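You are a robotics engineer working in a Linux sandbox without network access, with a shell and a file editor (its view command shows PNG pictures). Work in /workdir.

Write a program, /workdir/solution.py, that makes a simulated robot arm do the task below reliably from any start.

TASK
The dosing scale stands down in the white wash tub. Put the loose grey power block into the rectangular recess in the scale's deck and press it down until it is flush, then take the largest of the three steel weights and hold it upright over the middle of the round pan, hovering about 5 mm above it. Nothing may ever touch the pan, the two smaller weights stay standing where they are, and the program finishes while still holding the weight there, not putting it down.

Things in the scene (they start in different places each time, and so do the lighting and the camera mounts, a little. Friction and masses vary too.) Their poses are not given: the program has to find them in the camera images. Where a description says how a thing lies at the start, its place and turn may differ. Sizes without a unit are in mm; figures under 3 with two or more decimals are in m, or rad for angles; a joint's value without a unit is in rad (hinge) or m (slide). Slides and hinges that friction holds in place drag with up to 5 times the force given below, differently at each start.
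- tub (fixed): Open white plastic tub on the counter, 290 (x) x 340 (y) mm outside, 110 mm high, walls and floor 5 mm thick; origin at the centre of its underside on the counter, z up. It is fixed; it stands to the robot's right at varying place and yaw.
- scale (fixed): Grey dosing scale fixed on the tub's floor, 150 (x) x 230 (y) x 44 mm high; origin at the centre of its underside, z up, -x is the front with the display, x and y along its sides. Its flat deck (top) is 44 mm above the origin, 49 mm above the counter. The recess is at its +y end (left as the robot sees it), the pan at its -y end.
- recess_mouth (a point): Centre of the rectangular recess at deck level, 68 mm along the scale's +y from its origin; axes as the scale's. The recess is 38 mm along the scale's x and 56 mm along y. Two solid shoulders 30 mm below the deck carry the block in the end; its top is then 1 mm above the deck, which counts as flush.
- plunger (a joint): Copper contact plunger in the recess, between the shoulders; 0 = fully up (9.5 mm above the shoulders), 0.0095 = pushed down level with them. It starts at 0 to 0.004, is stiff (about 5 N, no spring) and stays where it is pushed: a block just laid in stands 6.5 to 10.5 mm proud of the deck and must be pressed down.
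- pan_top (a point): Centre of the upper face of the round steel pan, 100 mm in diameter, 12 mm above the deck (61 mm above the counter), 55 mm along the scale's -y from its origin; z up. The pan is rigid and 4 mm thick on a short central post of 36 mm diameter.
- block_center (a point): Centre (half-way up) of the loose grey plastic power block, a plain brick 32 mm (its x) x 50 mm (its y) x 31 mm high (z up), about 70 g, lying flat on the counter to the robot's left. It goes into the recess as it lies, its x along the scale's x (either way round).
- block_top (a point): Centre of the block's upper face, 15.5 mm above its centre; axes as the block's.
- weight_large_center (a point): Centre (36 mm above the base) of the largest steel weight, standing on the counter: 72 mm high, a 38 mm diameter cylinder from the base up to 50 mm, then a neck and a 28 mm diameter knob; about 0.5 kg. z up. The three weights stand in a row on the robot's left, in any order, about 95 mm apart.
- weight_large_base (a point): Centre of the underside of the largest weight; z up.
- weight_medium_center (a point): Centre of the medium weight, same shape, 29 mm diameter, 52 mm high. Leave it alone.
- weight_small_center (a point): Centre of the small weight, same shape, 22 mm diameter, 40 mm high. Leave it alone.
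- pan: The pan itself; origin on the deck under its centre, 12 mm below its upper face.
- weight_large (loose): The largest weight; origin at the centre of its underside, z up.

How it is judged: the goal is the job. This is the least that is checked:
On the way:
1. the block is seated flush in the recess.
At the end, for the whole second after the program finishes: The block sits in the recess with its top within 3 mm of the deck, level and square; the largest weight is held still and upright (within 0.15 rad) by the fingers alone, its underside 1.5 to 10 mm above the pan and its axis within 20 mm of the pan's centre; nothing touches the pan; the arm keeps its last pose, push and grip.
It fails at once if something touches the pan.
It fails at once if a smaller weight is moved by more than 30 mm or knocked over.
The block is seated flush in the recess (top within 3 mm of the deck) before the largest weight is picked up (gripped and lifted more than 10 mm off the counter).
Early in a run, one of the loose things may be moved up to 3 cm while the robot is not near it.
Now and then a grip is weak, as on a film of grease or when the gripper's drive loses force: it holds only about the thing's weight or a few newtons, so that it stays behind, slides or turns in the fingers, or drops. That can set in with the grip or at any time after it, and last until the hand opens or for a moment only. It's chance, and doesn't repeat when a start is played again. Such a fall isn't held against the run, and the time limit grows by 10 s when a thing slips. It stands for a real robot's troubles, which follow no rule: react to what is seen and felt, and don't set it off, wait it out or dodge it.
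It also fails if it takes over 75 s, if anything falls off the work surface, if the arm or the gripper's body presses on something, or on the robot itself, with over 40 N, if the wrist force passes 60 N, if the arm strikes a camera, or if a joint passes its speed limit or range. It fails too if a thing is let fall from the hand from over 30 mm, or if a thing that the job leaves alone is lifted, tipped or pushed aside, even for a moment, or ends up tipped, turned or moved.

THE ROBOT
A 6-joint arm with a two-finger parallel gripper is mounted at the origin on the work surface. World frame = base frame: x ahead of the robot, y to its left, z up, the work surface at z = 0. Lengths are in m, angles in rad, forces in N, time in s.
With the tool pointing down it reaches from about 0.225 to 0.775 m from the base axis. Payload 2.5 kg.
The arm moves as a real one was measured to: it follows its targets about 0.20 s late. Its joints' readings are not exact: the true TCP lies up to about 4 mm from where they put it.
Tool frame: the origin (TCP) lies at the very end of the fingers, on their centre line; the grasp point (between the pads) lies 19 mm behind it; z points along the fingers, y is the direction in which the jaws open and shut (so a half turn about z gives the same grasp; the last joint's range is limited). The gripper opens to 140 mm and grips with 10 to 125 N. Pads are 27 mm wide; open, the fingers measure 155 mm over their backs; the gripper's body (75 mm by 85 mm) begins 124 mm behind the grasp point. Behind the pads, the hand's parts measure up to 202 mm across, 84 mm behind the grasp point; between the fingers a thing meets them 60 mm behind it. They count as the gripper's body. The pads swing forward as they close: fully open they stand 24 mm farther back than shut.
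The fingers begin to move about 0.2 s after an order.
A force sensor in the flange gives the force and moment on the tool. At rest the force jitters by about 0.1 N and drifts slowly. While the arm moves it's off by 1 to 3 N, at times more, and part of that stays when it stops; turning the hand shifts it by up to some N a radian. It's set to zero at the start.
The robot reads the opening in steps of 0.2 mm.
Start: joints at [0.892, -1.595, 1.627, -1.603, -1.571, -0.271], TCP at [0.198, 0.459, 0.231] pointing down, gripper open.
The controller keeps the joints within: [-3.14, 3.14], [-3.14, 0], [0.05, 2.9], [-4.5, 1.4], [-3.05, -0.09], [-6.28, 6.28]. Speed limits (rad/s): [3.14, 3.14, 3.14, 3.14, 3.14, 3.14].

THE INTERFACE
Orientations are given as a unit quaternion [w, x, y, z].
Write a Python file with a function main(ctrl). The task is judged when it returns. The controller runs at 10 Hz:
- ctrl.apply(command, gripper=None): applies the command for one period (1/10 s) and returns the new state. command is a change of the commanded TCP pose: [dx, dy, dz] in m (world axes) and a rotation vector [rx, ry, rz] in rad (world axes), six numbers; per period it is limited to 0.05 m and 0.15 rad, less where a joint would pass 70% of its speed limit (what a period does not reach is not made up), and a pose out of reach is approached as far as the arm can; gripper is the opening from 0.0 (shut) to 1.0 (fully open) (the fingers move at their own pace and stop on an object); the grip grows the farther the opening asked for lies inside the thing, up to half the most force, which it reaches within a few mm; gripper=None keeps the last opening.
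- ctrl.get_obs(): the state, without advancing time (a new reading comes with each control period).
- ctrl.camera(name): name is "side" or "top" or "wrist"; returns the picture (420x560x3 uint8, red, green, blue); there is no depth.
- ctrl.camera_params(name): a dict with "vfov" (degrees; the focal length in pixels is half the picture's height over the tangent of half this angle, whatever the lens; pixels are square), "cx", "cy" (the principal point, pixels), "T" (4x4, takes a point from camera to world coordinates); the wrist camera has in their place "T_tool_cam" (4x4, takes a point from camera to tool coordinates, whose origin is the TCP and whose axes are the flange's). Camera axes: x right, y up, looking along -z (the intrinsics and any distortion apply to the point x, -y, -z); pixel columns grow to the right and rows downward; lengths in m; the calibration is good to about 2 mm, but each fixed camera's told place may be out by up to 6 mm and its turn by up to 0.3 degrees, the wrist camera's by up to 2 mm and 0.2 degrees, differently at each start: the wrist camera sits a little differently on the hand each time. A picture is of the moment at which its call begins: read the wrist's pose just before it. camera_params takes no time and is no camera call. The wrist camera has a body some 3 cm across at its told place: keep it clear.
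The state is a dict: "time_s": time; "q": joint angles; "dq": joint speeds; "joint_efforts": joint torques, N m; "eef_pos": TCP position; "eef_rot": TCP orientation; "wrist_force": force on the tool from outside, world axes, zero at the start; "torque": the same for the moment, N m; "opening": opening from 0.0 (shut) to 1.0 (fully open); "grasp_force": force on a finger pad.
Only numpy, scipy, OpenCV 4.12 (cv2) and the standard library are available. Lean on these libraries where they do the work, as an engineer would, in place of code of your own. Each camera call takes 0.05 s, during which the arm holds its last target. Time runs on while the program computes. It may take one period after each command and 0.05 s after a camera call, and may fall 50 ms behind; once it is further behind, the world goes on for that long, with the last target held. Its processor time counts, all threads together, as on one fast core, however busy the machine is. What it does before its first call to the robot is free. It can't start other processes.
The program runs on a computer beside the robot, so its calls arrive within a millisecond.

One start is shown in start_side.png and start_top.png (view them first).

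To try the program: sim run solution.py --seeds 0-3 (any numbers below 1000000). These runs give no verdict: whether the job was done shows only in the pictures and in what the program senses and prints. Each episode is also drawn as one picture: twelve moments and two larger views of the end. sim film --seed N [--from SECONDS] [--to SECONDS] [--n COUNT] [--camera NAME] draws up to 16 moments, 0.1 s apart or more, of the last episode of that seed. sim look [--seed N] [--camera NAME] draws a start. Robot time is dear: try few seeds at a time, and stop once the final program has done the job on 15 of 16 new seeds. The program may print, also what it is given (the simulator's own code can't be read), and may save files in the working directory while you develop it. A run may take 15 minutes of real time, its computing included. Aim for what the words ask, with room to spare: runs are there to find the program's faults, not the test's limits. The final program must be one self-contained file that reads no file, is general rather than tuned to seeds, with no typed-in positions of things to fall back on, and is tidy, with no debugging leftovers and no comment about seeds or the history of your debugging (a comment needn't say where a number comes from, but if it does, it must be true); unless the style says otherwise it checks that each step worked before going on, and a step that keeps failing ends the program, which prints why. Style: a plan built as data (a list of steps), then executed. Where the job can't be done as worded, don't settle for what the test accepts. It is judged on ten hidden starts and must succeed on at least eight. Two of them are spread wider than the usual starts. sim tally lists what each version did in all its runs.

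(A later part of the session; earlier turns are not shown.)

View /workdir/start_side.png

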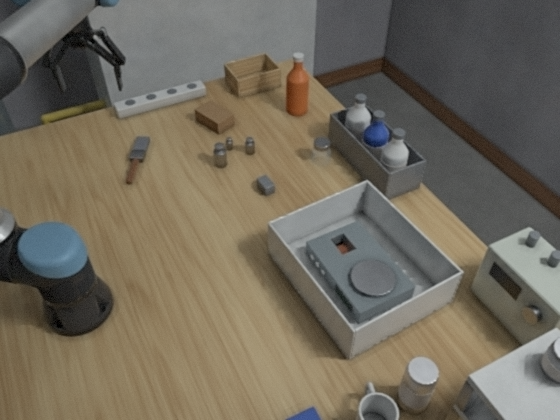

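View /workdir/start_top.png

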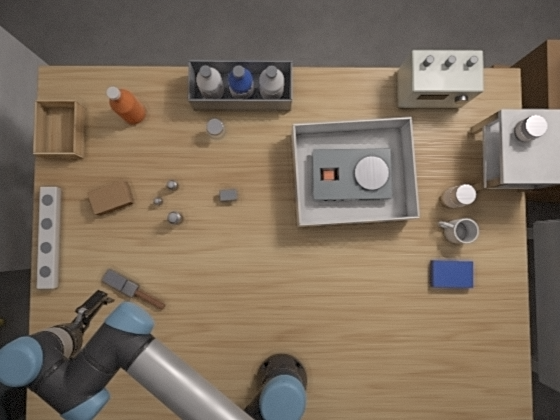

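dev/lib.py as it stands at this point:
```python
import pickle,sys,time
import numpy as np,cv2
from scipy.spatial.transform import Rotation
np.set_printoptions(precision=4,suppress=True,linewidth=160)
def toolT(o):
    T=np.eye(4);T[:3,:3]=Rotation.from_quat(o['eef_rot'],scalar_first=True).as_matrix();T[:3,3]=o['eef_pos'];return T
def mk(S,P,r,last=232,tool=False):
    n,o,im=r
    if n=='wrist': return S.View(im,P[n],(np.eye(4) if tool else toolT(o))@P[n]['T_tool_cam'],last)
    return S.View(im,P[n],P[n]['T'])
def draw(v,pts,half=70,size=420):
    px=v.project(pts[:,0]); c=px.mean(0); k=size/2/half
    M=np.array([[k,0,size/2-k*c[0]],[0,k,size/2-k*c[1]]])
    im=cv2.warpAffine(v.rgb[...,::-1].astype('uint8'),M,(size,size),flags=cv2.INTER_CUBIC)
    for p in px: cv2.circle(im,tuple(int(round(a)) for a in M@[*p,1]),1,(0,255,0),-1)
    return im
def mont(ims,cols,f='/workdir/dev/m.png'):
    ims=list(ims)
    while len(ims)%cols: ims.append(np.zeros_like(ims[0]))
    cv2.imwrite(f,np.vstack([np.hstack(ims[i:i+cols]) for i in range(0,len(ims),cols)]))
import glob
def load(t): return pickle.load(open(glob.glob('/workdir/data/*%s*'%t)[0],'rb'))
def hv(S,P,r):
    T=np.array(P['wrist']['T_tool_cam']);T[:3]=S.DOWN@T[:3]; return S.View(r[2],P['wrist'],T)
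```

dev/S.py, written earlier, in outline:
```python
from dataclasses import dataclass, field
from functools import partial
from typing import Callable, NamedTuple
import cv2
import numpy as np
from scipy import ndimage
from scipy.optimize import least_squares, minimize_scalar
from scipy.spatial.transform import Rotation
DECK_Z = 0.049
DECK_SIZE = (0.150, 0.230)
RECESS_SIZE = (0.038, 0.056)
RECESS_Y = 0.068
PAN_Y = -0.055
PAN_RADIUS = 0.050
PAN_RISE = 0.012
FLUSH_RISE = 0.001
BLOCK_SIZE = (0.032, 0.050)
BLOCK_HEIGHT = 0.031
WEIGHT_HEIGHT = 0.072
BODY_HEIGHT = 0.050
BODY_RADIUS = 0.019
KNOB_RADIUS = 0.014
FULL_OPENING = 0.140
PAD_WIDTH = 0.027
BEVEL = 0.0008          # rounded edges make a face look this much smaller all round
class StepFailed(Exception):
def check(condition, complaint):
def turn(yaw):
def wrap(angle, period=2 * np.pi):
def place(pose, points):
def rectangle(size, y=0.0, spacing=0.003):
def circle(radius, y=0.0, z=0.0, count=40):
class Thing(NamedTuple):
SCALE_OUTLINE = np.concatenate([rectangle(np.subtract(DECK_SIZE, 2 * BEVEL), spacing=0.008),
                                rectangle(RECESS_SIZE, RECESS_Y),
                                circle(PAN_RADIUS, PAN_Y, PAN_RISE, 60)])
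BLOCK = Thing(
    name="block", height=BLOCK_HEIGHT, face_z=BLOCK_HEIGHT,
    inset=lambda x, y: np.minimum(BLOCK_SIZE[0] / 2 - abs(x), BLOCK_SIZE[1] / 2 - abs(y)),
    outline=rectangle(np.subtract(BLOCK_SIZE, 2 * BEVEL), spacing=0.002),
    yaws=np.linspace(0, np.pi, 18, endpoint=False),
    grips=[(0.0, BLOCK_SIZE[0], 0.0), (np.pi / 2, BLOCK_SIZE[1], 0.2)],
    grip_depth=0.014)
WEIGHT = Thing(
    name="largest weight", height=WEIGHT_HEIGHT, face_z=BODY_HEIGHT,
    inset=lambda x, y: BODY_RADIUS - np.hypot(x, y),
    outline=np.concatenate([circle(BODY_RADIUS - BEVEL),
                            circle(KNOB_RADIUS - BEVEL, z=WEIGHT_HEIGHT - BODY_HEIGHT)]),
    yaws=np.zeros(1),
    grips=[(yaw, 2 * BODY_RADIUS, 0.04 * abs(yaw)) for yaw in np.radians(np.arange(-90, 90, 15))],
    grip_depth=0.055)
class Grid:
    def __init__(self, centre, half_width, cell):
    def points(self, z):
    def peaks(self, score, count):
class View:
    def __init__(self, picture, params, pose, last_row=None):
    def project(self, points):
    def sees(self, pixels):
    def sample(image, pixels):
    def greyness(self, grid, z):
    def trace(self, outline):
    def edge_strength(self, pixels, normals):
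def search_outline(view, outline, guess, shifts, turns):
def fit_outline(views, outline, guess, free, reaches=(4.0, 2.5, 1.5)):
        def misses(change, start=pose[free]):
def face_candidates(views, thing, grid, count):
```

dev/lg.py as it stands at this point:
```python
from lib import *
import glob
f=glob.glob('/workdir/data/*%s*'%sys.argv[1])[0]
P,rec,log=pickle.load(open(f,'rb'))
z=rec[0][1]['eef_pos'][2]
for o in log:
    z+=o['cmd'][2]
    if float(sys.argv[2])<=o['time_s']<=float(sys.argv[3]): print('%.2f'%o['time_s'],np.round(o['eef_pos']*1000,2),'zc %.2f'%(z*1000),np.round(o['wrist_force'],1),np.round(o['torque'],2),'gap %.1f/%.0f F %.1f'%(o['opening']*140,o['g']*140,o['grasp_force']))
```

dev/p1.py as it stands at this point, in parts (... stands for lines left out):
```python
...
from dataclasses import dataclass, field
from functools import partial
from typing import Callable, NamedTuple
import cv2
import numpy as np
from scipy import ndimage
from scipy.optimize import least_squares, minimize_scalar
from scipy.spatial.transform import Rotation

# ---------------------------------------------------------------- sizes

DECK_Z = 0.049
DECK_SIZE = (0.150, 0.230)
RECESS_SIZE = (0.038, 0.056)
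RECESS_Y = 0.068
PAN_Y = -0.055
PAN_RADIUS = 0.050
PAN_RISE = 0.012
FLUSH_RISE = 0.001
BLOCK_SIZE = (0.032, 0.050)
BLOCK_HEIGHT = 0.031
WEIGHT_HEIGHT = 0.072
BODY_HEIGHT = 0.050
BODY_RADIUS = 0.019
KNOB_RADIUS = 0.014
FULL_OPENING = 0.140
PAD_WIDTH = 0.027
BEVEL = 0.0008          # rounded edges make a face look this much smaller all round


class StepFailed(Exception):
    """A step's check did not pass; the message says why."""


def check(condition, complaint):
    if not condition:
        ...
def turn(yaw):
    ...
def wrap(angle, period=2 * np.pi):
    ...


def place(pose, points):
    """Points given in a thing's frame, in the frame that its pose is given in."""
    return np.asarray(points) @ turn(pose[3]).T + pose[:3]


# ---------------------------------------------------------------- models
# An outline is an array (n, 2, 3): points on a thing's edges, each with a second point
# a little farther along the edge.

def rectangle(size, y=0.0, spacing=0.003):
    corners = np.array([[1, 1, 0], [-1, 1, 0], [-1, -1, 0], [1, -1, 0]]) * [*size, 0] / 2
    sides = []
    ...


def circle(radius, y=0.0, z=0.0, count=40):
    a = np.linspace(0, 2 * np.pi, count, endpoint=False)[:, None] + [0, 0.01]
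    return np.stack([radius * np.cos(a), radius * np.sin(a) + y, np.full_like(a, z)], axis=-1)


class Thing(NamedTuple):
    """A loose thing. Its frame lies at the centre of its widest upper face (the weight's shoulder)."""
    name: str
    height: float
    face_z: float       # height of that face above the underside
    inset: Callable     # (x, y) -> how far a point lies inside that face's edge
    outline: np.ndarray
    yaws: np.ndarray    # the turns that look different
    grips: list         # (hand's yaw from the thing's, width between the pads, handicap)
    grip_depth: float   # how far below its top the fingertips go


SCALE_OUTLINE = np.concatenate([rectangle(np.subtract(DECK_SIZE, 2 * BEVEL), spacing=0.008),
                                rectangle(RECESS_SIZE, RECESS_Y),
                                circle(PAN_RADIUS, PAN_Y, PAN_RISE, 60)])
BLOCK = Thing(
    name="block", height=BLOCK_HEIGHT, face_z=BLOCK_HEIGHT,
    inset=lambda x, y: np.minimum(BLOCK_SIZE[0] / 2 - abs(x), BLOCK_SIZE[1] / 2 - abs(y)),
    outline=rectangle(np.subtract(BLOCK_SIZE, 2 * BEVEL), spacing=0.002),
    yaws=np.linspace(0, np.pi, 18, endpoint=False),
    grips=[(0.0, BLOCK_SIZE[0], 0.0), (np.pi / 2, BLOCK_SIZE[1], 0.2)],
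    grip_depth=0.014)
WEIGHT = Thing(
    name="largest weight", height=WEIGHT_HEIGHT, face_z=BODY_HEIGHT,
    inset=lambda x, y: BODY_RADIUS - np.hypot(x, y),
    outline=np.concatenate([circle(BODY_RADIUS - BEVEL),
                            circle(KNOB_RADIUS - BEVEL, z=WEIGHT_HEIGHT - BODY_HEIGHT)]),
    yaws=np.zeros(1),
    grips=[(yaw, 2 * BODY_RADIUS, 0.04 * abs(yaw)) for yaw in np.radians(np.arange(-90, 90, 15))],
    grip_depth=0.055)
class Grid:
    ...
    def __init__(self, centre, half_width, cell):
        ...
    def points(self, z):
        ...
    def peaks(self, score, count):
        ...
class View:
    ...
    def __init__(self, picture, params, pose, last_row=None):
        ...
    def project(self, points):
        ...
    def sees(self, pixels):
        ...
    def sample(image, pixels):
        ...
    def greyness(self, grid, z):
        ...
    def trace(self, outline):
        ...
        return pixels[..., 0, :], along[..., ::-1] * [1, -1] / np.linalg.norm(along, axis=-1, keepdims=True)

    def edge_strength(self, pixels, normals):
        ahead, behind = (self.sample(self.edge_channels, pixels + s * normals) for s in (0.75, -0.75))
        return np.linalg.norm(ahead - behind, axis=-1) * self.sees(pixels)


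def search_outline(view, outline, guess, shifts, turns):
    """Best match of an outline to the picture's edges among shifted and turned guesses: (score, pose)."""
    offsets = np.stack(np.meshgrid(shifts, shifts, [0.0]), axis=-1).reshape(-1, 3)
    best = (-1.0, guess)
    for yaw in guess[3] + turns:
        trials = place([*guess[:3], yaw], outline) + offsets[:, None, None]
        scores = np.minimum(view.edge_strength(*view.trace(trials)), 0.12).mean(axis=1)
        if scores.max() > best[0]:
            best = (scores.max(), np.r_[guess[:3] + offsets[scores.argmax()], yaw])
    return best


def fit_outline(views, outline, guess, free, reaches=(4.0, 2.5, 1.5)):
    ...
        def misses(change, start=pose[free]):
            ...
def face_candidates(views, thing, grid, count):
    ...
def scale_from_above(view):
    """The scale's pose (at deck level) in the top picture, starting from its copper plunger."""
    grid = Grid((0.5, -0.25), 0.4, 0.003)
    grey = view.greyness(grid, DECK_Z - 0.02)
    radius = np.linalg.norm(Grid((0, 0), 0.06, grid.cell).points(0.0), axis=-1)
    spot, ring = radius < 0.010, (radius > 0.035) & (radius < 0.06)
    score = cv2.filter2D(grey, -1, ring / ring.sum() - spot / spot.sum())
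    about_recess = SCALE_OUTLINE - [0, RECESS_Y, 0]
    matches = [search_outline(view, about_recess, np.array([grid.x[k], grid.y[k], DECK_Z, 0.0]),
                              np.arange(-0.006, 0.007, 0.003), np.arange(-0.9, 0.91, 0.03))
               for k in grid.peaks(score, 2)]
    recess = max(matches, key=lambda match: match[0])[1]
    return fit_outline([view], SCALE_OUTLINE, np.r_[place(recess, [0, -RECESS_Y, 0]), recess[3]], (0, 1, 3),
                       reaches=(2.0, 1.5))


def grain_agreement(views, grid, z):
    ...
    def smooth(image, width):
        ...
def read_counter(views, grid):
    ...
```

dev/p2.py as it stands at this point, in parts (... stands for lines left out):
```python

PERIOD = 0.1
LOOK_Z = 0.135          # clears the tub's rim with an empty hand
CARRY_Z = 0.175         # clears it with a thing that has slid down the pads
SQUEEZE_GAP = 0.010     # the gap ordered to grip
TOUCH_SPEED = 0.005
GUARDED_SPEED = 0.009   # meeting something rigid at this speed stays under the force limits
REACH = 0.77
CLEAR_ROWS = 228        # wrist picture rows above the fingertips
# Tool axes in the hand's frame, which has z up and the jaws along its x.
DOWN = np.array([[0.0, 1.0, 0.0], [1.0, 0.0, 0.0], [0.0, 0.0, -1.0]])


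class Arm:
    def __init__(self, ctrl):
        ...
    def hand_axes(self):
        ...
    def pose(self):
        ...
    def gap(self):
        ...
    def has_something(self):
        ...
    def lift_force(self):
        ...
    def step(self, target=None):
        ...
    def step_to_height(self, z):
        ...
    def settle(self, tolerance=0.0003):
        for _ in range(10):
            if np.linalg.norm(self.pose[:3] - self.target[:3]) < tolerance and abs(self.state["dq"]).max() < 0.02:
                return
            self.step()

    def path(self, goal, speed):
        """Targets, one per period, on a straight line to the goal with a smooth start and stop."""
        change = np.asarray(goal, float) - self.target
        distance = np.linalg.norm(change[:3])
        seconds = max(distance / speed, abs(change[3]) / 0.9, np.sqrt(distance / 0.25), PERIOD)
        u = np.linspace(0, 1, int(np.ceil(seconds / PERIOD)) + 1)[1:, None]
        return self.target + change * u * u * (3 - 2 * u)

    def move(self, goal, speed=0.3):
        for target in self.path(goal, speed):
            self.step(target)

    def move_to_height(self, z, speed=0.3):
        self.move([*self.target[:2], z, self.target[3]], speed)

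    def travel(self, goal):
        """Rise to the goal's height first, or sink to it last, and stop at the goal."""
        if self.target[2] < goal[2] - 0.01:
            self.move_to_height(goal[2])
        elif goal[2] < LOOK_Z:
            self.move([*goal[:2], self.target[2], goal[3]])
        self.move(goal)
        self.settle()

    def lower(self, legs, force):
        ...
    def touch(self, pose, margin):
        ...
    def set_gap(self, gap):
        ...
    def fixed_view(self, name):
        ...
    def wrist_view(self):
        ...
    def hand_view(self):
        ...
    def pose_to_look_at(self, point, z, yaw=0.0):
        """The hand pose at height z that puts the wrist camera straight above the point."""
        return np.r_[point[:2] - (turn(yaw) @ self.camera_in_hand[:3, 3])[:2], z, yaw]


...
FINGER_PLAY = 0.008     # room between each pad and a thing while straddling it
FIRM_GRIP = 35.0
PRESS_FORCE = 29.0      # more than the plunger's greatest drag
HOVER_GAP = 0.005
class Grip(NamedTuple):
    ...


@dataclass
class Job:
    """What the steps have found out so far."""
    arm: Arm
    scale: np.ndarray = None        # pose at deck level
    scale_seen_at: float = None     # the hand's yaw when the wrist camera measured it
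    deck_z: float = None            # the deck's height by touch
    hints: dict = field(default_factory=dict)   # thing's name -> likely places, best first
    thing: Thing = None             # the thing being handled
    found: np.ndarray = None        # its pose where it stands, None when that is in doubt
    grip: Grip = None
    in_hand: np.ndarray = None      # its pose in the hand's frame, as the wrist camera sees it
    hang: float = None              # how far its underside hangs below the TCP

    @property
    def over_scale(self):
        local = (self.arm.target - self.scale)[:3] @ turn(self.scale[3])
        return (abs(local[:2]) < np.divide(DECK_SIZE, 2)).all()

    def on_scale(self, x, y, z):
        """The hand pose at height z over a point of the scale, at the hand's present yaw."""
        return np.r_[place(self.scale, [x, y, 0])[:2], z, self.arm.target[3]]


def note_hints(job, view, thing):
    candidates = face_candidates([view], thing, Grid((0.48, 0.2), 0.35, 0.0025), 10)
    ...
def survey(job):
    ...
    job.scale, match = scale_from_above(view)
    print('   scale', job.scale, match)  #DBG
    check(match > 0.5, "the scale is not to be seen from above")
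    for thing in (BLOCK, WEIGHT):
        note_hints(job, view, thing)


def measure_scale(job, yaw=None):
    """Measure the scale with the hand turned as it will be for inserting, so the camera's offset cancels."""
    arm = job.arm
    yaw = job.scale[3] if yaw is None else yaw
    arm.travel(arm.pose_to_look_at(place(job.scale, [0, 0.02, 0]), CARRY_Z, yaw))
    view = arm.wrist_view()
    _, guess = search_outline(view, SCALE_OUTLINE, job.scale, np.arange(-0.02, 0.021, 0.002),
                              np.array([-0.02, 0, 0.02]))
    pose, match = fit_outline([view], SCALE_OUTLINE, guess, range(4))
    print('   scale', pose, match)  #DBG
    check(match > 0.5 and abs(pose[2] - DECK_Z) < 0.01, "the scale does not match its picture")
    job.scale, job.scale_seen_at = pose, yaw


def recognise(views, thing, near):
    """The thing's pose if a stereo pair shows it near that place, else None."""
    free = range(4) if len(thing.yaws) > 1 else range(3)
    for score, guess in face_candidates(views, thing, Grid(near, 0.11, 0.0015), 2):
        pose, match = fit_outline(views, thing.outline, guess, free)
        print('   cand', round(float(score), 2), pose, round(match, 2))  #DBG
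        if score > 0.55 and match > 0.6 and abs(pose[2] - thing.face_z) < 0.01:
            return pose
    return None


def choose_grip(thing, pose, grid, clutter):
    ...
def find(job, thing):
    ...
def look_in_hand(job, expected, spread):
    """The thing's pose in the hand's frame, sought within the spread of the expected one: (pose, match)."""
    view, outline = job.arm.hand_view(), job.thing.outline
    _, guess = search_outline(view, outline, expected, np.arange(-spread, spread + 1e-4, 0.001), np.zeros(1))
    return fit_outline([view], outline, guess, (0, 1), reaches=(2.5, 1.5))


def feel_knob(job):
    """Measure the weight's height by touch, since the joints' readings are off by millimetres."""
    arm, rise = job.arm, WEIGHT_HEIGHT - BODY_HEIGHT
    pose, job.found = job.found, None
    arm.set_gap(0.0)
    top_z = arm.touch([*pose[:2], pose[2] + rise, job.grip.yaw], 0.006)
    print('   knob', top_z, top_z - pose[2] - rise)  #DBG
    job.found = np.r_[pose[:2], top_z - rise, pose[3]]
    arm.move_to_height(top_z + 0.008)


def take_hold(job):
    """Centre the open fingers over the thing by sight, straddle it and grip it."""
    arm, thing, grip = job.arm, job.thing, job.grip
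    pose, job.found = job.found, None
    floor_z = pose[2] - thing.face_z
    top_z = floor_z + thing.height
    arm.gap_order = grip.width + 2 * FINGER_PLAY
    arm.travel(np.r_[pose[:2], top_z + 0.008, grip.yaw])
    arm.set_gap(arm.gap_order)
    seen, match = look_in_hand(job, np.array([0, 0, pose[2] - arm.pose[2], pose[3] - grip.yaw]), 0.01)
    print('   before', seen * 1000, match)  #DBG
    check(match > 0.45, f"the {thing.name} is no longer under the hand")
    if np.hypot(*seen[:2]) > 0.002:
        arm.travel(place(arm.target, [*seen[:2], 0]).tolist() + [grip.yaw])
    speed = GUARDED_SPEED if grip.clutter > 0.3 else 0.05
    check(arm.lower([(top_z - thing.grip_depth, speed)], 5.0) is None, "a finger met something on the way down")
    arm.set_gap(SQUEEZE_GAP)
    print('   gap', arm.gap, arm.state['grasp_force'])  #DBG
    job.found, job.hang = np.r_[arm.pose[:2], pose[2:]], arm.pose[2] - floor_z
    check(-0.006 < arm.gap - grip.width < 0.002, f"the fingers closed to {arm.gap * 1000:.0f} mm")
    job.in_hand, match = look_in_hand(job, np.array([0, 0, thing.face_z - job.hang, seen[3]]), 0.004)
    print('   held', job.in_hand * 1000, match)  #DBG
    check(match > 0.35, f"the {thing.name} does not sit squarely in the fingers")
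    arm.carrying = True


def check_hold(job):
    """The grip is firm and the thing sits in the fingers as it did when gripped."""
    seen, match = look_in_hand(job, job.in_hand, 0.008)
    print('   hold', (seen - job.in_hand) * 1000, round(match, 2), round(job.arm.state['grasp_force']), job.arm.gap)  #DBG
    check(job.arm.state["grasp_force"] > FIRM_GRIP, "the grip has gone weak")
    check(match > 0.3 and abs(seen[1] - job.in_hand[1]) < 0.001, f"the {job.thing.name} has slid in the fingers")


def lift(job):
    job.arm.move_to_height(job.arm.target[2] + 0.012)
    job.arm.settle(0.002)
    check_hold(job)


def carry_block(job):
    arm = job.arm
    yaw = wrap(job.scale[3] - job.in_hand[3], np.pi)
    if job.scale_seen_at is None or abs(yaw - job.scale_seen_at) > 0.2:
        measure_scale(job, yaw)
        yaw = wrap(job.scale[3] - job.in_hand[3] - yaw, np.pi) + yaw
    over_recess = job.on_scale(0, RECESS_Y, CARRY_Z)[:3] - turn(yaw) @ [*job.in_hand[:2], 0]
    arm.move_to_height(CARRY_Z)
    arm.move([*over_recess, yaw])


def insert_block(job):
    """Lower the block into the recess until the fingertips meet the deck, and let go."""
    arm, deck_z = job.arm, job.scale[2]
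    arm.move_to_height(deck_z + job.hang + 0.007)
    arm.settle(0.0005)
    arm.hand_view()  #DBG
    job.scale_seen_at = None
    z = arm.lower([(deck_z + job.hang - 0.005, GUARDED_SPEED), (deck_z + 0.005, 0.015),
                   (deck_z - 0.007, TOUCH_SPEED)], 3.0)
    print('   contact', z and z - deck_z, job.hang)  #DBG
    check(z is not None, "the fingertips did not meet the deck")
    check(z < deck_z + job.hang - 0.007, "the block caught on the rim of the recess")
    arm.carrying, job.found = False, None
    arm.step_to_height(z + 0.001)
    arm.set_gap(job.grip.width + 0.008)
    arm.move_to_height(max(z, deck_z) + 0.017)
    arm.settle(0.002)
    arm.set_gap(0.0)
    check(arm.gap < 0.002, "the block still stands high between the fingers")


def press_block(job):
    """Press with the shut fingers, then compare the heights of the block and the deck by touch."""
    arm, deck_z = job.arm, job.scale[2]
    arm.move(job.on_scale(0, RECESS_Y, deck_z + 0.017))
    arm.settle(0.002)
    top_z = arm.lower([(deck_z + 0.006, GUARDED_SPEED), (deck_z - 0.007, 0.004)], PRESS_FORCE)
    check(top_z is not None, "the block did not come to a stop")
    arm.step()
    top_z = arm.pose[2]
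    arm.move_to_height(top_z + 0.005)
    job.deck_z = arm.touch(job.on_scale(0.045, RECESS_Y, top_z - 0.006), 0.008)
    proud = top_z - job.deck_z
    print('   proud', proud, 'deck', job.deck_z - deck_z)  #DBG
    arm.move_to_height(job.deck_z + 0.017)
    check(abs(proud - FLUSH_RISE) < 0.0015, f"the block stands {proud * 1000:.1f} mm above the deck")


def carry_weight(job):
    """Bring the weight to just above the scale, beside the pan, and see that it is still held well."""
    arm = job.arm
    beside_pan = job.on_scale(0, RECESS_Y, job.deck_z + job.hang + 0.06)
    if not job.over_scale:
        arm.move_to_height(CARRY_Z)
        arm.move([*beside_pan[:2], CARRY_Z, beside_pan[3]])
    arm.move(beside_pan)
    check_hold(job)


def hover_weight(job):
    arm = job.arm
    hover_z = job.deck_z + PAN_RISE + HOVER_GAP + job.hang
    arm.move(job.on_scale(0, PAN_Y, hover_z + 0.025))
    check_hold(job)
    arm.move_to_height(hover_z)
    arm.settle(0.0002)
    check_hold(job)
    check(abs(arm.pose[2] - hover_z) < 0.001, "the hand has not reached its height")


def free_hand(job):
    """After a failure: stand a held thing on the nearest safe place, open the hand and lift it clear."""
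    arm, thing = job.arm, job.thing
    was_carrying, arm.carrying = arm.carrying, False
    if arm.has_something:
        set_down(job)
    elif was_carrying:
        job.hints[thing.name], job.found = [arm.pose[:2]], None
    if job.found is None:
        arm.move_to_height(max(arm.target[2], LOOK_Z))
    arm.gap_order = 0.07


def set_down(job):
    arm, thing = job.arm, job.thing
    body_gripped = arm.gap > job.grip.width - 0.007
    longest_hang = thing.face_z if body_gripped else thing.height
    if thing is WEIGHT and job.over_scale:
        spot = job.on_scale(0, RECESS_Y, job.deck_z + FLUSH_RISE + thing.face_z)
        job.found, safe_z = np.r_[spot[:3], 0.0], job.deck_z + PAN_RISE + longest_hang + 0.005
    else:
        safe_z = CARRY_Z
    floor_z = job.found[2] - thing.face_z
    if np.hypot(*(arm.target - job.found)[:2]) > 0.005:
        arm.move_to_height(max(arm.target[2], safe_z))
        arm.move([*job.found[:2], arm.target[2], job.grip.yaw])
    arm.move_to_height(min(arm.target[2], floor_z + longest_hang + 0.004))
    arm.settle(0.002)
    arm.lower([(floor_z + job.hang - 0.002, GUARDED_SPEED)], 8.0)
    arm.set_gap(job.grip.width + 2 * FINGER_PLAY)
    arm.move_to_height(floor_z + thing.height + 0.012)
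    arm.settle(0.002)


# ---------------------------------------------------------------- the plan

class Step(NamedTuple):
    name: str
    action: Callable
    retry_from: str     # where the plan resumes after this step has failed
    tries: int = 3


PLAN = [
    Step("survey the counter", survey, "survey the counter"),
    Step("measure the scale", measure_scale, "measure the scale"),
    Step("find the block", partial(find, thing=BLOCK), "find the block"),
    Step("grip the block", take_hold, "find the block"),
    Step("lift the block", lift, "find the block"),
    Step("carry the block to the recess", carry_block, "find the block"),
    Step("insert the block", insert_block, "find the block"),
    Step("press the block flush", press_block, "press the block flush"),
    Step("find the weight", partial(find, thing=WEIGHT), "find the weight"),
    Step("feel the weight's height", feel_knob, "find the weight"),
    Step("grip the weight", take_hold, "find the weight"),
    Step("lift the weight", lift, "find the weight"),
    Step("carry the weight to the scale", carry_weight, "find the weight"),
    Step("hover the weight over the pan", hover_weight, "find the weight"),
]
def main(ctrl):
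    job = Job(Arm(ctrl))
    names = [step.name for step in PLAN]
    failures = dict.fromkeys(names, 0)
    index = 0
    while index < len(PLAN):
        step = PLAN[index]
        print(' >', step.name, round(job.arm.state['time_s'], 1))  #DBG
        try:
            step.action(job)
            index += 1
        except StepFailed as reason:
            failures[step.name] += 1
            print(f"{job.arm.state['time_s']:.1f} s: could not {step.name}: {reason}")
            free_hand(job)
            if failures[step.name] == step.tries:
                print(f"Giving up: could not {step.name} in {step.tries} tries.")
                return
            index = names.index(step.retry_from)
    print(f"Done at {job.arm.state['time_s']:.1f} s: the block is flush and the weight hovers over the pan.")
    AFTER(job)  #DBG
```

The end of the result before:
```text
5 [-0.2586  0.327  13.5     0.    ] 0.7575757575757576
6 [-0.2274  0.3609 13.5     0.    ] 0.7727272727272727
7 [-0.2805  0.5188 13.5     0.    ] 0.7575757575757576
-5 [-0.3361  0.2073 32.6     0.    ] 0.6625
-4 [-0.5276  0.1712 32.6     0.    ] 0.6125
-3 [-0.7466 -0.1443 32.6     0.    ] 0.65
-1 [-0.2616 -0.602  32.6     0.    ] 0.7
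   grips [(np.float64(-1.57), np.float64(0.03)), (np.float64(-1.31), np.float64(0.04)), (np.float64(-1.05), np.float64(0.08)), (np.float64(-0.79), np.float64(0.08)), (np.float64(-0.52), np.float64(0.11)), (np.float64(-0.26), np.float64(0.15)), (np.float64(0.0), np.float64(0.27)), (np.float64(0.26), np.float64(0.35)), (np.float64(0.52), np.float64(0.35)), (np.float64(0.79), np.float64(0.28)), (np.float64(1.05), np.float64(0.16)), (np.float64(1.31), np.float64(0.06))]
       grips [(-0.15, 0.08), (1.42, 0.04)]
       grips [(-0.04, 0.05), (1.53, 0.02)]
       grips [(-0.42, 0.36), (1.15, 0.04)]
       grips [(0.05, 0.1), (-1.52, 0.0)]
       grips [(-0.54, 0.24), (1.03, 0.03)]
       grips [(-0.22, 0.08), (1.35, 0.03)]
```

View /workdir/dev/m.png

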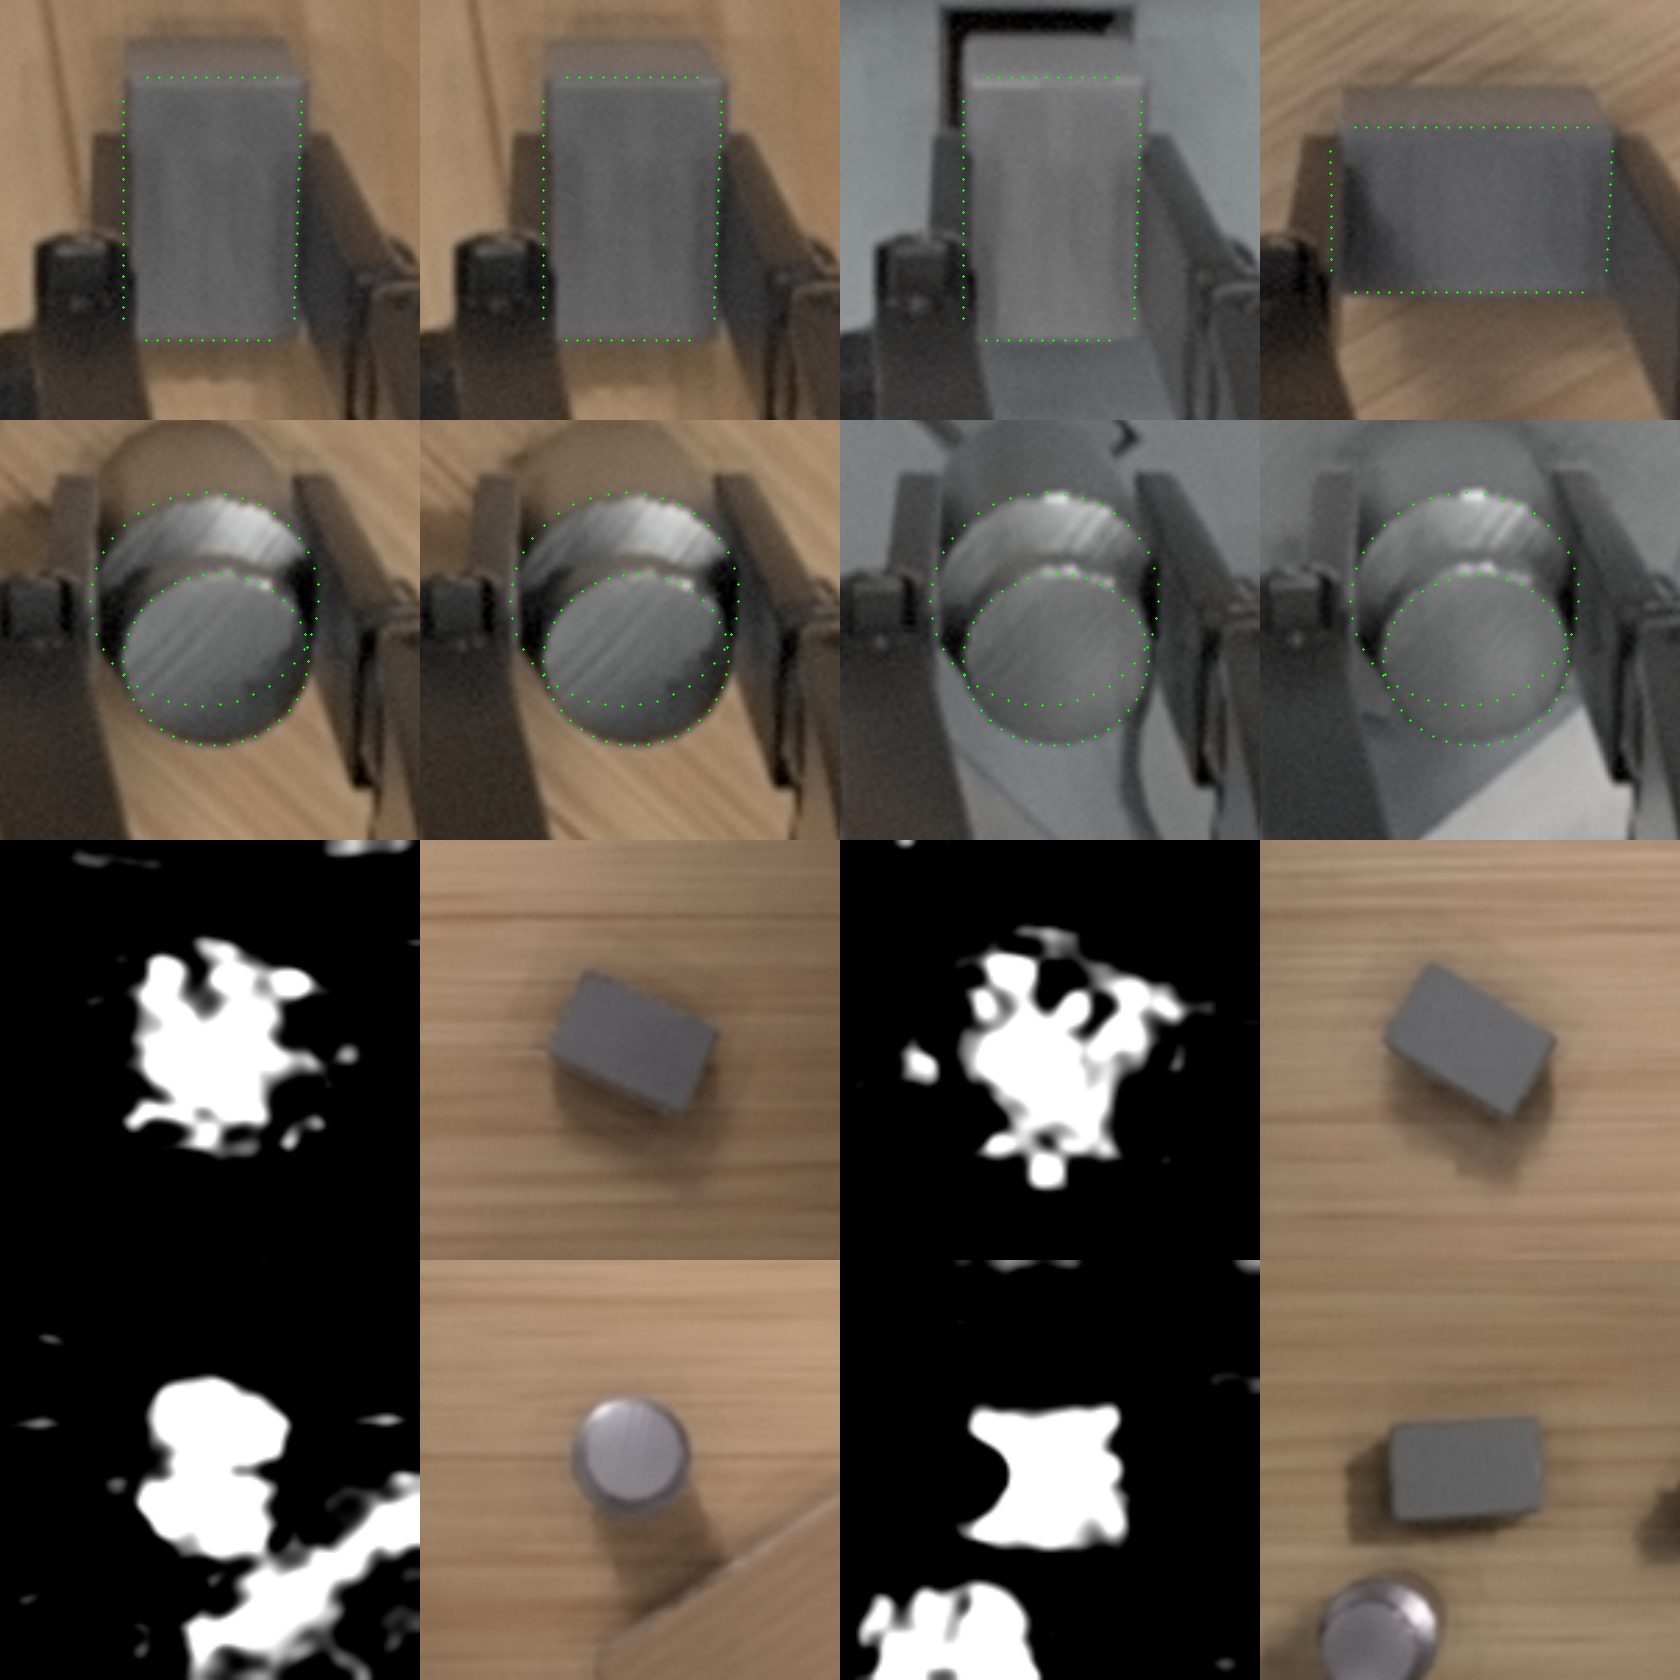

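```bash
cd /workdir/dev; python3 - <<'E'
def rep(s,a,b):
    assert s.count(a)==1,(s.count(a),a); return s.replace(a,b)
s=open('p1.py').read()
s=rep(s,"DECK_Z = 0.049\n","TUB_SIZE = (0.290, 0.340)\nDECK_Z = 0.049\n")
s=rep(s,"FLUSH_RISE = 0.001\n","FLUSH_RISE = 0.001      # the seated block's top above the deck\nLAID_IN_RISE = 0.0085   # the same before it is pressed, give or take 2 mm\n")
s=rep(s,"look this much smaller all round\n","look this much smaller all round\nPAD_BITE = 0.0013       # a squeezing pad hides this much of the block's face\n")
s=rep(s,'''class Thing(NamedTuple):''','''def held_block_outline(width):
    return rectangle((width - 2 * PAD_BITE, sum(BLOCK_SIZE) - width - 2 * BEVEL), spacing=0.002)


def held_weight_outline(width):
    """The knob, and the arc of the shoulder that the knob and the pads leave in the camera's view."""
    shoulder = circle(width / 2 - BEVEL, count=60)
    return np.concatenate([shoulder[shoulder[:, 0, 1] > 0.006], KNOB_OUTLINE])


class Thing(NamedTuple):''')
s=rep(s,"    outline: np.ndarray\n","    outline: np.ndarray\n    held_outline: Callable  # gripped width -> outline along the hand's axes\n")
s=rep(s,"BLOCK = Thing(","KNOB_OUTLINE = circle(KNOB_RADIUS - BEVEL, z=WEIGHT_HEIGHT - BODY_HEIGHT)\nBLOCK = Thing(")
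s=rep(s,"spacing=0.002),\n    yaws","spacing=0.002),\n    held_outline=held_block_outline,\n    yaws")
s=rep(s,'''circle(BODY_RADIUS - BEVEL),
                            circle(KNOB_RADIUS - BEVEL, z=WEIGHT_HEIGHT - BODY_HEIGHT)]),
''','''circle(BODY_RADIUS - BEVEL), KNOB_OUTLINE]),
    held_outline=held_weight_outline,
''')
s=rep(s,"BLOCK_SIZE[1], 0.2)]","BLOCK_SIZE[1], 0.3)]")
s=rep(s,'''def search_outline(view, outline, guess, shifts, turns):
    """Best match of an outline to the picture's edges among''','''def search_outline(views, outline, guess, shifts, turns):
    """Best match of an outline to the pictures' edges among''')
s=rep(s,'''        scores = np.minimum(view.edge_strength(*view.trace(trials)), 0.12).mean(axis=1)
''','''        strength = np.min([view.edge_strength(*view.trace(trials)) for view in views], axis=0)
        scores = np.minimum(strength, 0.12).mean(axis=1)
''')
s=rep(s,"search_outline(view, about_recess","search_outline([view], about_recess")
s=rep(s,'''# ---------------------------------------------------------------- models''','''def within(pose, size, points):
    """Whether points lie over the rectangle of that size centred on the pose."""
    local = (np.asarray(points)[..., :2] - pose[:2]) @ turn(pose[3])[:2, :2]
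    return (abs(local) < np.divide(size, 2)).all(axis=-1)


# ---------------------------------------------------------------- models''')
open('p1.py','w').write(s)

s=open('p2.py').read()
s=rep(s,'''        seconds = max(distance / speed, abs(change[3]) / 0.9, np.sqrt(distance / 0.25), PERIOD)
''','''        swing = abs(change[3]) + abs(np.arctan2(goal[1], goal[0]) - np.arctan2(self.target[1], self.target[0]))
        seconds = max(distance / speed, abs(change[3]) / 0.9, swing / 1.2, np.sqrt(distance / 0.25), PERIOD)
''')
s=rep(s,'''        for _ in range(10):
            if np.linalg.norm(self.pose[:3] - self.target[:3]) < tolerance and abs(self.state["dq"]).max() < 0.02:
                return
            self.step()
''','''        """Wait for the arm to arrive, and make up what the controller's limits cut from a move."""
        for count in range(25):
            miss = np.linalg.norm(self.pose[:3] - self.target[:3])
            if miss < tolerance and abs(self.state["dq"]).max() < 0.02:
                return
            if count == 12 and miss > 0.001 and abs(self.lift_force) < 12:
                goal, self.target = self.target, self.pose
                self.move(goal)
            self.step()
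''')
s=rep(s,'''        return np.r_[point[:2] - (turn(yaw) @ self.camera_in_hand[:3, 3])[:2], z, yaw]
''','''        spot = point[:2] - (turn(yaw) @ self.camera_in_hand[:3, 3])[:2]
        return np.r_[spot * min(1.0, REACH / np.hypot(*spot)), z, yaw]
''')
s=rep(s,"REACH = 0.77","REACH = 0.78")
s=rep(s,'''    @property
    def over_scale(self):
        local = (self.arm.target - self.scale)[:3] @ turn(self.scale[3])
        return (abs(local[:2]) < np.divide(DECK_SIZE, 2)).all()

''','''    def over_tub(self, point):
        return within(self.scale, TUB_SIZE, point)

''')
s=rep(s,"    grip: Grip = None\n","    grip: Grip = None\n    blocked: list = field(default_factory=list)  # hand yaws at which a finger met something\n")
s=rep(s,"    hints: dict","    block_in_recess: bool = False\n    hints: dict")
s=rep(s,"search_outline(view, SCALE_OUTLINE","search_outline([view], SCALE_OUTLINE")
a=s.index("def recognise("); b=s.index("def feel_knob")
s=s[:a]+'''def recognise_on_counter(job, views, near):
    """The thing's pose if a stereo pair shows it on the counter near that place, else None."""
    for score, guess in face_candidates(views, job.thing, Grid(near, 0.11, 0.0015), 2):
        pose, match = fit_outline(views, job.thing.outline, guess, range(4 if job.thing is BLOCK else 3))
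        print('   cand', round(float(score), 2), pose, round(match, 2))  #DBG
        if score > 0.55 and match > 0.6 and abs(pose[2] - guess[2]) < 0.012:
            grid = Grid(pose, 0.085, 0.001)
            counter_z, clutter = read_counter(views, grid)
            print('   counter', counter_z)  #DBG
            near_tub = within(job.scale, np.add(TUB_SIZE, 0.07), grid.points(0.0))
            job.grip = choose_grip(job, pose, grid, np.maximum(clutter, near_tub))
            return np.r_[pose[:2], counter_z + job.thing.face_z, pose[3]]
    return None


def recognise_on_scale(job, views):
    """The pose of a dropped thing that stands on the deck, or of the block fallen into the recess, else None."""
    thing, deck_z = job.thing, job.scale[2]
    searches = [(deck_z + thing.face_z, 0.06, np.linspace(0, np.pi, 2 * len(thing.yaws) - 1, endpoint=False))]
    if thing is BLOCK:
        searches.append((deck_z + LAID_IN_RISE, 0.004, np.linspace(-0.09, 0.09, 5)))
    for z, spread, turns in searches:
        guess = np.r_[job.on_scale(0, RECESS_Y, z)[:3], job.scale[3]]
        _, guess = search_outline(views, thing.outline[::2], guess, np.arange(-spread, spread + 1e-4, 0.002), turns)
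        pose, match = fit_outline(views, thing.outline, guess, range(4 if thing is BLOCK else 3))
        print('   on scale', pose, z, round(match, 2))  #DBG
        if match > 0.7 and abs(pose[2] - z) < 0.008:
            if z < deck_z + thing.face_z:
                job.block_in_recess = job.recess_is_covered(views[-1])
            grid = Grid(pose, 0.085, 0.001)
            pan = np.linalg.norm(grid.points(0.0) - job.on_scale(0, PAN_Y, 0.0)[:3], axis=-1) < PAN_RADIUS
            job.grip = choose_grip(job, pose, grid, pan)
            return np.r_[pose[:2], z, pose[3]]
    return None


def choose_grip(job, pose, grid, clutter):
    """The grip with the least clutter where the fingers, and farther out their links, would go."""
    offsets = grid.points(0.0) - [*pose[:2], 0]
    rated = []
    for turned, width, handicap in job.thing.grips:
        yaw = wrap(pose[3] + turned, np.pi)
        local = abs(offsets @ turn(yaw))
        beyond = local[..., 0] - width / 2
        lanes = (beyond > 0.008) & (beyond < 0.06) & (local[..., 1] < PAD_WIDTH / 2 + 0.005)
        share = np.average(clutter, weights=lanes * (0.1 + np.exp(-(beyond / 0.03) ** 2)))
        failed_before = any(abs(wrap(yaw - other, np.pi)) < 0.4 for other in job.blocked)
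        rated.append((share + handicap + failed_before, Grip(yaw, width, share)))
    print('   grips', [(round(g.yaw, 2), round(g.clutter, 2)) for _, g in rated])  #DBG
    return min(rated)[1]


def find(job, thing):
    """Visit the likely places until a stereo pair of wrist pictures shows the thing; choose the grip."""
    arm = job.arm
    if job.thing is not thing:
        job.thing, job.found, job.blocked = thing, None, []
    if not job.hints[thing.name]:
        arm.travel(arm.home)
        note_hints(job, arm.fixed_view("top"), thing)
    hints = job.hints[thing.name]
    while hints and job.found is None:
        hint, views = hints.pop(0), []
        for side in (0.03, -0.03, 0.03):    # the third look is for a thing moved between the first two
            arm.travel(arm.pose_to_look_at(hint + [side, 0], LOOK_Z))
            views = [*views[-1:], arm.wrist_view()]
            if len(views) == 2:
                job.found = (recognise_on_scale(job, views) if job.over_tub(hint)
                             else recognise_on_counter(job, views, hint))
            if job.found is not None:
                hints.insert(0, job.found[:2])
                break
    check(job.found is not None, f"the {thing.name} is not to be found where it can be gripped")


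def look_in_hand(arm, outline, expected, spread):
    """An outline's pose in the hand's frame, sought within the spread of the expected one: (pose, match)."""
    views = [arm.hand_view()]
    _, guess = search_outline(views, outline, expected, np.arange(-spread, spread + 1e-4, 0.001), np.zeros(1))
    return fit_outline(views, outline, guess, (0, 1), reaches=(2.5, 1.5))


'''+s[b:]
s=s.replace("job.recess_is_covered(views[-1])","True")
s=rep(s,"look_in_hand(job, np.array([0, 0, pose[2] - arm.pose[2], pose[3] - grip.yaw]), 0.01)","look_in_hand(arm, thing.outline, np.array([0, 0, pose[2] - arm.pose[2], pose[3] - grip.yaw]), 0.01)")
s=rep(s,"arm.travel(place(arm.target, [*seen[:2], 0]).tolist() + [grip.yaw])","arm.travel(np.r_[place(arm.target, [*seen[:2], 0]), grip.yaw])")
s=rep(s,'''    check(arm.lower([(top_z - thing.grip_depth, speed)], 5.0) is None, "a finger met something on the way down")
''','''    if arm.lower([(top_z - thing.grip_depth, speed)], 5.0) is not None:
        job.blocked.append(grip.yaw)
        raise StepFailed("a finger met something on the way down")
''')
s=rep(s,"look_in_hand(job, np.array([0, 0, thing.face_z - job.hang, seen[3]]), 0.004)","look_in_hand(arm, thing.held_outline(grip.width),\n                                      np.array([0, 0, thing.face_z - job.hang, 0]), 0.004)")
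s=rep(s,"look_in_hand(job, job.in_hand, 0.008)","look_in_hand(job.arm, job.thing.held_outline(job.grip.width), job.in_hand, 0.008)")
s=rep(s,'''    check(match > 0.3 and abs(seen[1] - job.in_hand[1]) < 0.001, f"the {job.thing.name} has slid in the fingers")
''','''    shift = seen[1] - job.in_hand[1]    # sliding down by 2 mm looks like a shift of about +1 mm
    check(match > 0.3 and -0.002 < shift < 0.001, f"the {job.thing.name} has slid or turned in the fingers")
''')
a=s.index("def carry_block"); b=s.index("    over_recess =")
s=s[:a]+'''def carry_block(job):
    arm = job.arm
    turned = 0.0 if job.grip.width == BLOCK_SIZE[0] else np.copysign(np.pi / 2, job.grip.yaw)
    if job.scale_seen_at != turned:
        measure_scale(job, turned)
    yaw = job.scale[3] + turned
'''+s[b:]
s=rep(s,"def measure_scale(job, yaw=None):","def measure_scale(job, turned=0.0):")
s=rep(s,"    yaw = job.scale[3] if yaw is None else yaw\n","")
s=rep(s,"CARRY_Z, yaw))\n    view = arm.wrist_view()","CARRY_Z, job.scale[3] + turned))\n    view = arm.wrist_view()")
s=rep(s,"job.scale, job.scale_seen_at = pose, yaw","job.scale, job.scale_seen_at = pose, turned")
s=rep(s,"# the hand's yaw when the wrist camera measured it","# the hand's yaw from the scale's when the wrist camera measured it")
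s=rep(s,"    job.scale_seen_at = None\n","")
s=rep(s,'''    check(z is not None, "the fingertips did not meet the deck")
    check(z < deck_z + job.hang - 0.007, "the block caught on the rim of the recess")
    arm.carrying, job.found = False, None
''','''    if z is None or z > deck_z + job.hang - 0.007:
        job.scale_seen_at = None
        raise StepFailed("the block did not go into the recess")
    arm.carrying = False
''')
s=rep(s,'''between the fingers")


def press''','''between the fingers")
    job.block_in_recess = True


def press''')
s=rep(s,'''    arm.move(job.on_scale(0, RECESS_Y, deck_z + 0.017))
    arm.settle(0.002)
''','''    arm.set_gap(0.0)
    arm.travel(job.on_scale(0, RECESS_Y, deck_z + 0.017), 0.002)
''')
s=rep(s,"def travel(self, goal):","def travel(self, goal, tolerance=0.0003):")
s=rep(s,'''        elif goal[2] < LOOK_Z:
            self.move([*goal[:2], self.target[2], goal[3]])
        self.move(goal)
        self.settle()''','''        elif goal[2] < LOOK_Z:
            self.move([*goal[:2], self.target[2], goal[3]])
        self.move(goal)
        self.settle(tolerance)''')
s=rep(s,"    if not job.over_scale:","    if not job.over_tub(arm.target):")
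s=rep(s,"thing is WEIGHT and job.over_scale","thing is WEIGHT and job.over_tub(arm.target)")
s=rep(s,'''    check(abs(arm.pose[2] - hover_z) < 0.001, "the hand has not reached its height")''','''    check(np.linalg.norm((arm.pose - job.on_scale(0, PAN_Y, hover_z))[:3]) < 0.001, "the hand is not in its place")''')
s=rep(s,'''    if arm.has_something:
        set_down(job)
    elif was_carrying:
        job.hints[thing.name], job.found = [arm.pose[:2]], None
    if job.found is None:
        arm.move_to_height(max(arm.target[2], LOOK_Z))
    arm.gap_order = 0.07
''','''    if arm.has_something and job.found is not None:
        set_down(job)
        return
    if was_carrying:
        job.hints[thing.name] = [arm.pose[:2]]
    job.found = None
    arm.move_to_height(max(arm.target[2], LOOK_Z))
''')
s=rep(s,"    tries: int = 3\n","    skip_if: Callable = lambda job: False\n")
s=s.replace("step.tries","TRIES")
a=s.index("PLAN = ["); b=s.index('    Step("press')
s=s[:a]+'''def block_is_in(job):
    return job.block_in_recess


TRIES = 3
PLAN = [
    Step("survey the counter", survey, "survey the counter"),
    Step("measure the scale", measure_scale, "measure the scale"),
    Step("find the block", partial(find, thing=BLOCK), "find the block"),
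    Step("grip the block", take_hold, "find the block", block_is_in),
    Step("lift the block", lift, "find the block", block_is_in),
    Step("carry the block to the recess", carry_block, "find the block", block_is_in),
    Step("insert the block", insert_block, "find the block", block_is_in),
'''+s[b:]
s=rep(s,"            step.action(job)\n","            if not step.skip_if(job):\n                step.action(job)\n")
open('p2.py','w').write(s)
E
cat p1.py p2.py > S.py
cat > t4.py <<'E'
from lib import *
import S
for f in sorted(glob.glob('../data/run_[bc]*')):
    P,rec,log=pickle.load(open(f,'rb')); print(f)
    for r in rec:
        if r[0]!='wrist' or r[1]['grasp_force']<20 : continue
        g=r[1]['opening']*140
        if 33<g<38: o,z=S.held_weight_outline(.038),.0325
        else: o,z=S.held_block_outline(.032 if g<33 else .05),.0135
        v=[hv(S,P,r)];gs=S.search_outline(v,o,np.array([0,0,z,0]),np.arange(-.008,.0081,.001),np.zeros(1))[1];p,q=S.fit_outline(v,o,gs,(0,1),(2.5,1.5))
        print('  %s(%.1f %.1f|%.2f)'%('W' if z>.02 else 'B',p[0]*1e3,p[1]*1e3,q),end='')
    print()
E
python3 t4.py; python3 lg.py 461d36 8.4 10
```

```text
../data/run_b_199bef.pkl
  B(0.2 -0.4|0.78)  B(0.3 -0.2|0.84)  B(0.1 8.0|0.80)  W(0.9 -1.4|0.81)  W(0.8 -1.6|0.76)  W(0.9 -1.4|0.70)  W(0.9 -1.6|0.81)  W(0.9 -1.6|0.76)  W(0.7 -1.4|0.62)
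../data/run_b_461d36.pkl
  B(-1.1 -0.4|0.77)  B(-1.5 -0.7|0.77)  B(-0.9 0.3|0.77)  B(-1.1 0.2|0.75)  B(-1.5 8.0|0.67)  W(-1.3 0.5|0.75)  W(-1.3 0.5|0.75)  W(-1.6 0.4|0.78)  W(-1.3 0.4|0.75)  W(-1.5 0.6|0.65)  W(-1.3 0.4|0.71)
../data/run_c_1c0b46.pkl
  B(0.4 0.3|0.81)  B(0.4 0.0|0.83)  B(0.2 8.6|0.56)  W(-0.1 2.0|0.73)  W(-0.1 1.9|0.78)  W(-0.1 2.5|0.78)  W(-0.0 2.3|0.75)  W(-0.1 2.3|0.78)
../data/run_c_2235a1.pkl
  B(0.5 1.1|0.89)  B(0.5 1.1|0.92)  B(-3.9 -0.8|0.69)  B(0.3 9.3|0.64)  W(0.4 -0.0|0.86)  W(0.5 0.0|0.87)  W(-2.1 -8.2|0.62)  W(0.6 -0.0|0.81)  W(0.7 0.0|0.78)
../data/run_c_73444d.pkl
  B(0.5 0.3|0.91)  B(0.7 0.4|0.97)  B(0.4 0.6|0.78)  W(0.3 0.1|0.78)  W(0.4 0.1|0.78)  W(0.2 -0.1|0.75)  W(0.4 0.2|0.78)  W(0.5 0.4|0.73)
../data/run_c_b6cd23.pkl
  B(-0.2 1.2|0.81)  B(-0.3 0.9|0.94)  B(-0.4 0.5|0.78)  B(-0.3 8.9|0.61)  W(0.0 1.0|0.70)  W(0.0 1.1|0.70)  W(0.2 0.9|0.81)  W(0.3 1.0|0.76)  W(0.1 1.0|0.71)
../data/run_c_bcb79b.pkl
  B(0.2 1.2|0.83)  B(0.4 1.2|0.78)  B(0.1 1.3|0.83)  W(-0.0 -0.4|0.78)  W(-0.1 -0.2|0.84)  W(-0.0 -0.2|0.68)  W(-0.2 -0.1|0.62)  W(-0.0 -0.2|0.68)
../data/run_c_e6b483.pkl
  B(-0.7 0.7|0.83)  B(-0.7 0.8|0.81)  B(-0.6 0.8|0.84)  W(-0.5 0.8|0.76)  W(-0.7 5.1|0.46)  W(-0.4 0.1|0.71)  W(-0.5 0.0|0.73)  W(-0.7 -0.3|0.81)  W(-0.4 -0.6|0.84)  W(-0.2 -0.6|0.78)
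8.46 [367.33 283.59  20.89] zc 19.33 [ 1.5  2.  -0. ] [ 0.   -0.01 -0.02] gap 48.0/48 F 0.0
8.56 [367.35 283.6   19.91] zc 19.33 [1.5 1.8 0.1] [ 0.01 -0.02 -0.01] gap 48.0/48 F 0.0
8.66 [367.37 283.61  19.55] zc 19.33 [1.5 1.9 0.2] [ 0.01 -0.02 -0.01] gap 48.0/10 F 0.0
8.76 [367.38 283.62  19.43] zc 19.33 [1.6 2.  0.4] [ 0.02 -0.01 -0.02] gap 48.0/10 F 0.0
8.86 [367.72 283.73  19.72] zc 19.33 [1.2 1.7 6.3] [-0.06  0.14 -0.01] gap 28.5/10 F 62.4
8.96 [367.76 283.77  19.77] zc 19.33 [0.5 1.7 8.1] [-0.14  0.38 -0.01] gap 28.5/10 F 62.8
9.11 [367.68 283.73  19.86] zc 22.44 [2.  1.9 0.8] [ 0.06 -0.14 -0.02] gap 28.5/10 F 62.2
9.21 [367.24 283.54  20.97] zc 28.22 [ 1.5  1.9 -0.9] [ 0.01 -0.01 -0.03] gap 28.5/10 F 62.0
9.31 [367.28 283.56  24.4 ] zc 31.33 [ 1.7  2.3 -1.2] [ 0.   -0.01 -0.03] gap 28.5/10 F 62.0
9.41 [367.39 283.63  28.  ] zc 31.33 [ 1.4  2.3 -1. ] [ 0.02  0.01 -0.01] gap 28.5/10 F 62.0
9.51 [367.39 283.62  29.99] zc 31.33 [ 1.7  1.8 -1. ] [ 0.   -0.01 -0.02] gap 30.0/10 F 35.4
9.61 [367.37 283.6   30.8 ] zc 31.33 [ 1.7  2.1 -0.9] [ 0.   -0.02 -0.02] gap 30.4/10 F 29.0
9.76 [367.38 283.62  31.2 ] zc 31.33 [ 1.6  2.  -0.9] [ 0.   -0.01 -0.02] gap 30.4/10 F 28.8
9.86 [367.31 283.6   31.17] zc 30.48 [ 1.6  2.1 -0.9] [ 0.01 -0.02 -0.03] gap 30.4/10 F 28.8
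9.96 [367.35 283.58  30.84] zc 29.64 [ 1.6  1.9 -0.9] [ 0.01 -0.02 -0.01] gap 30.4/10 F 28.8
```

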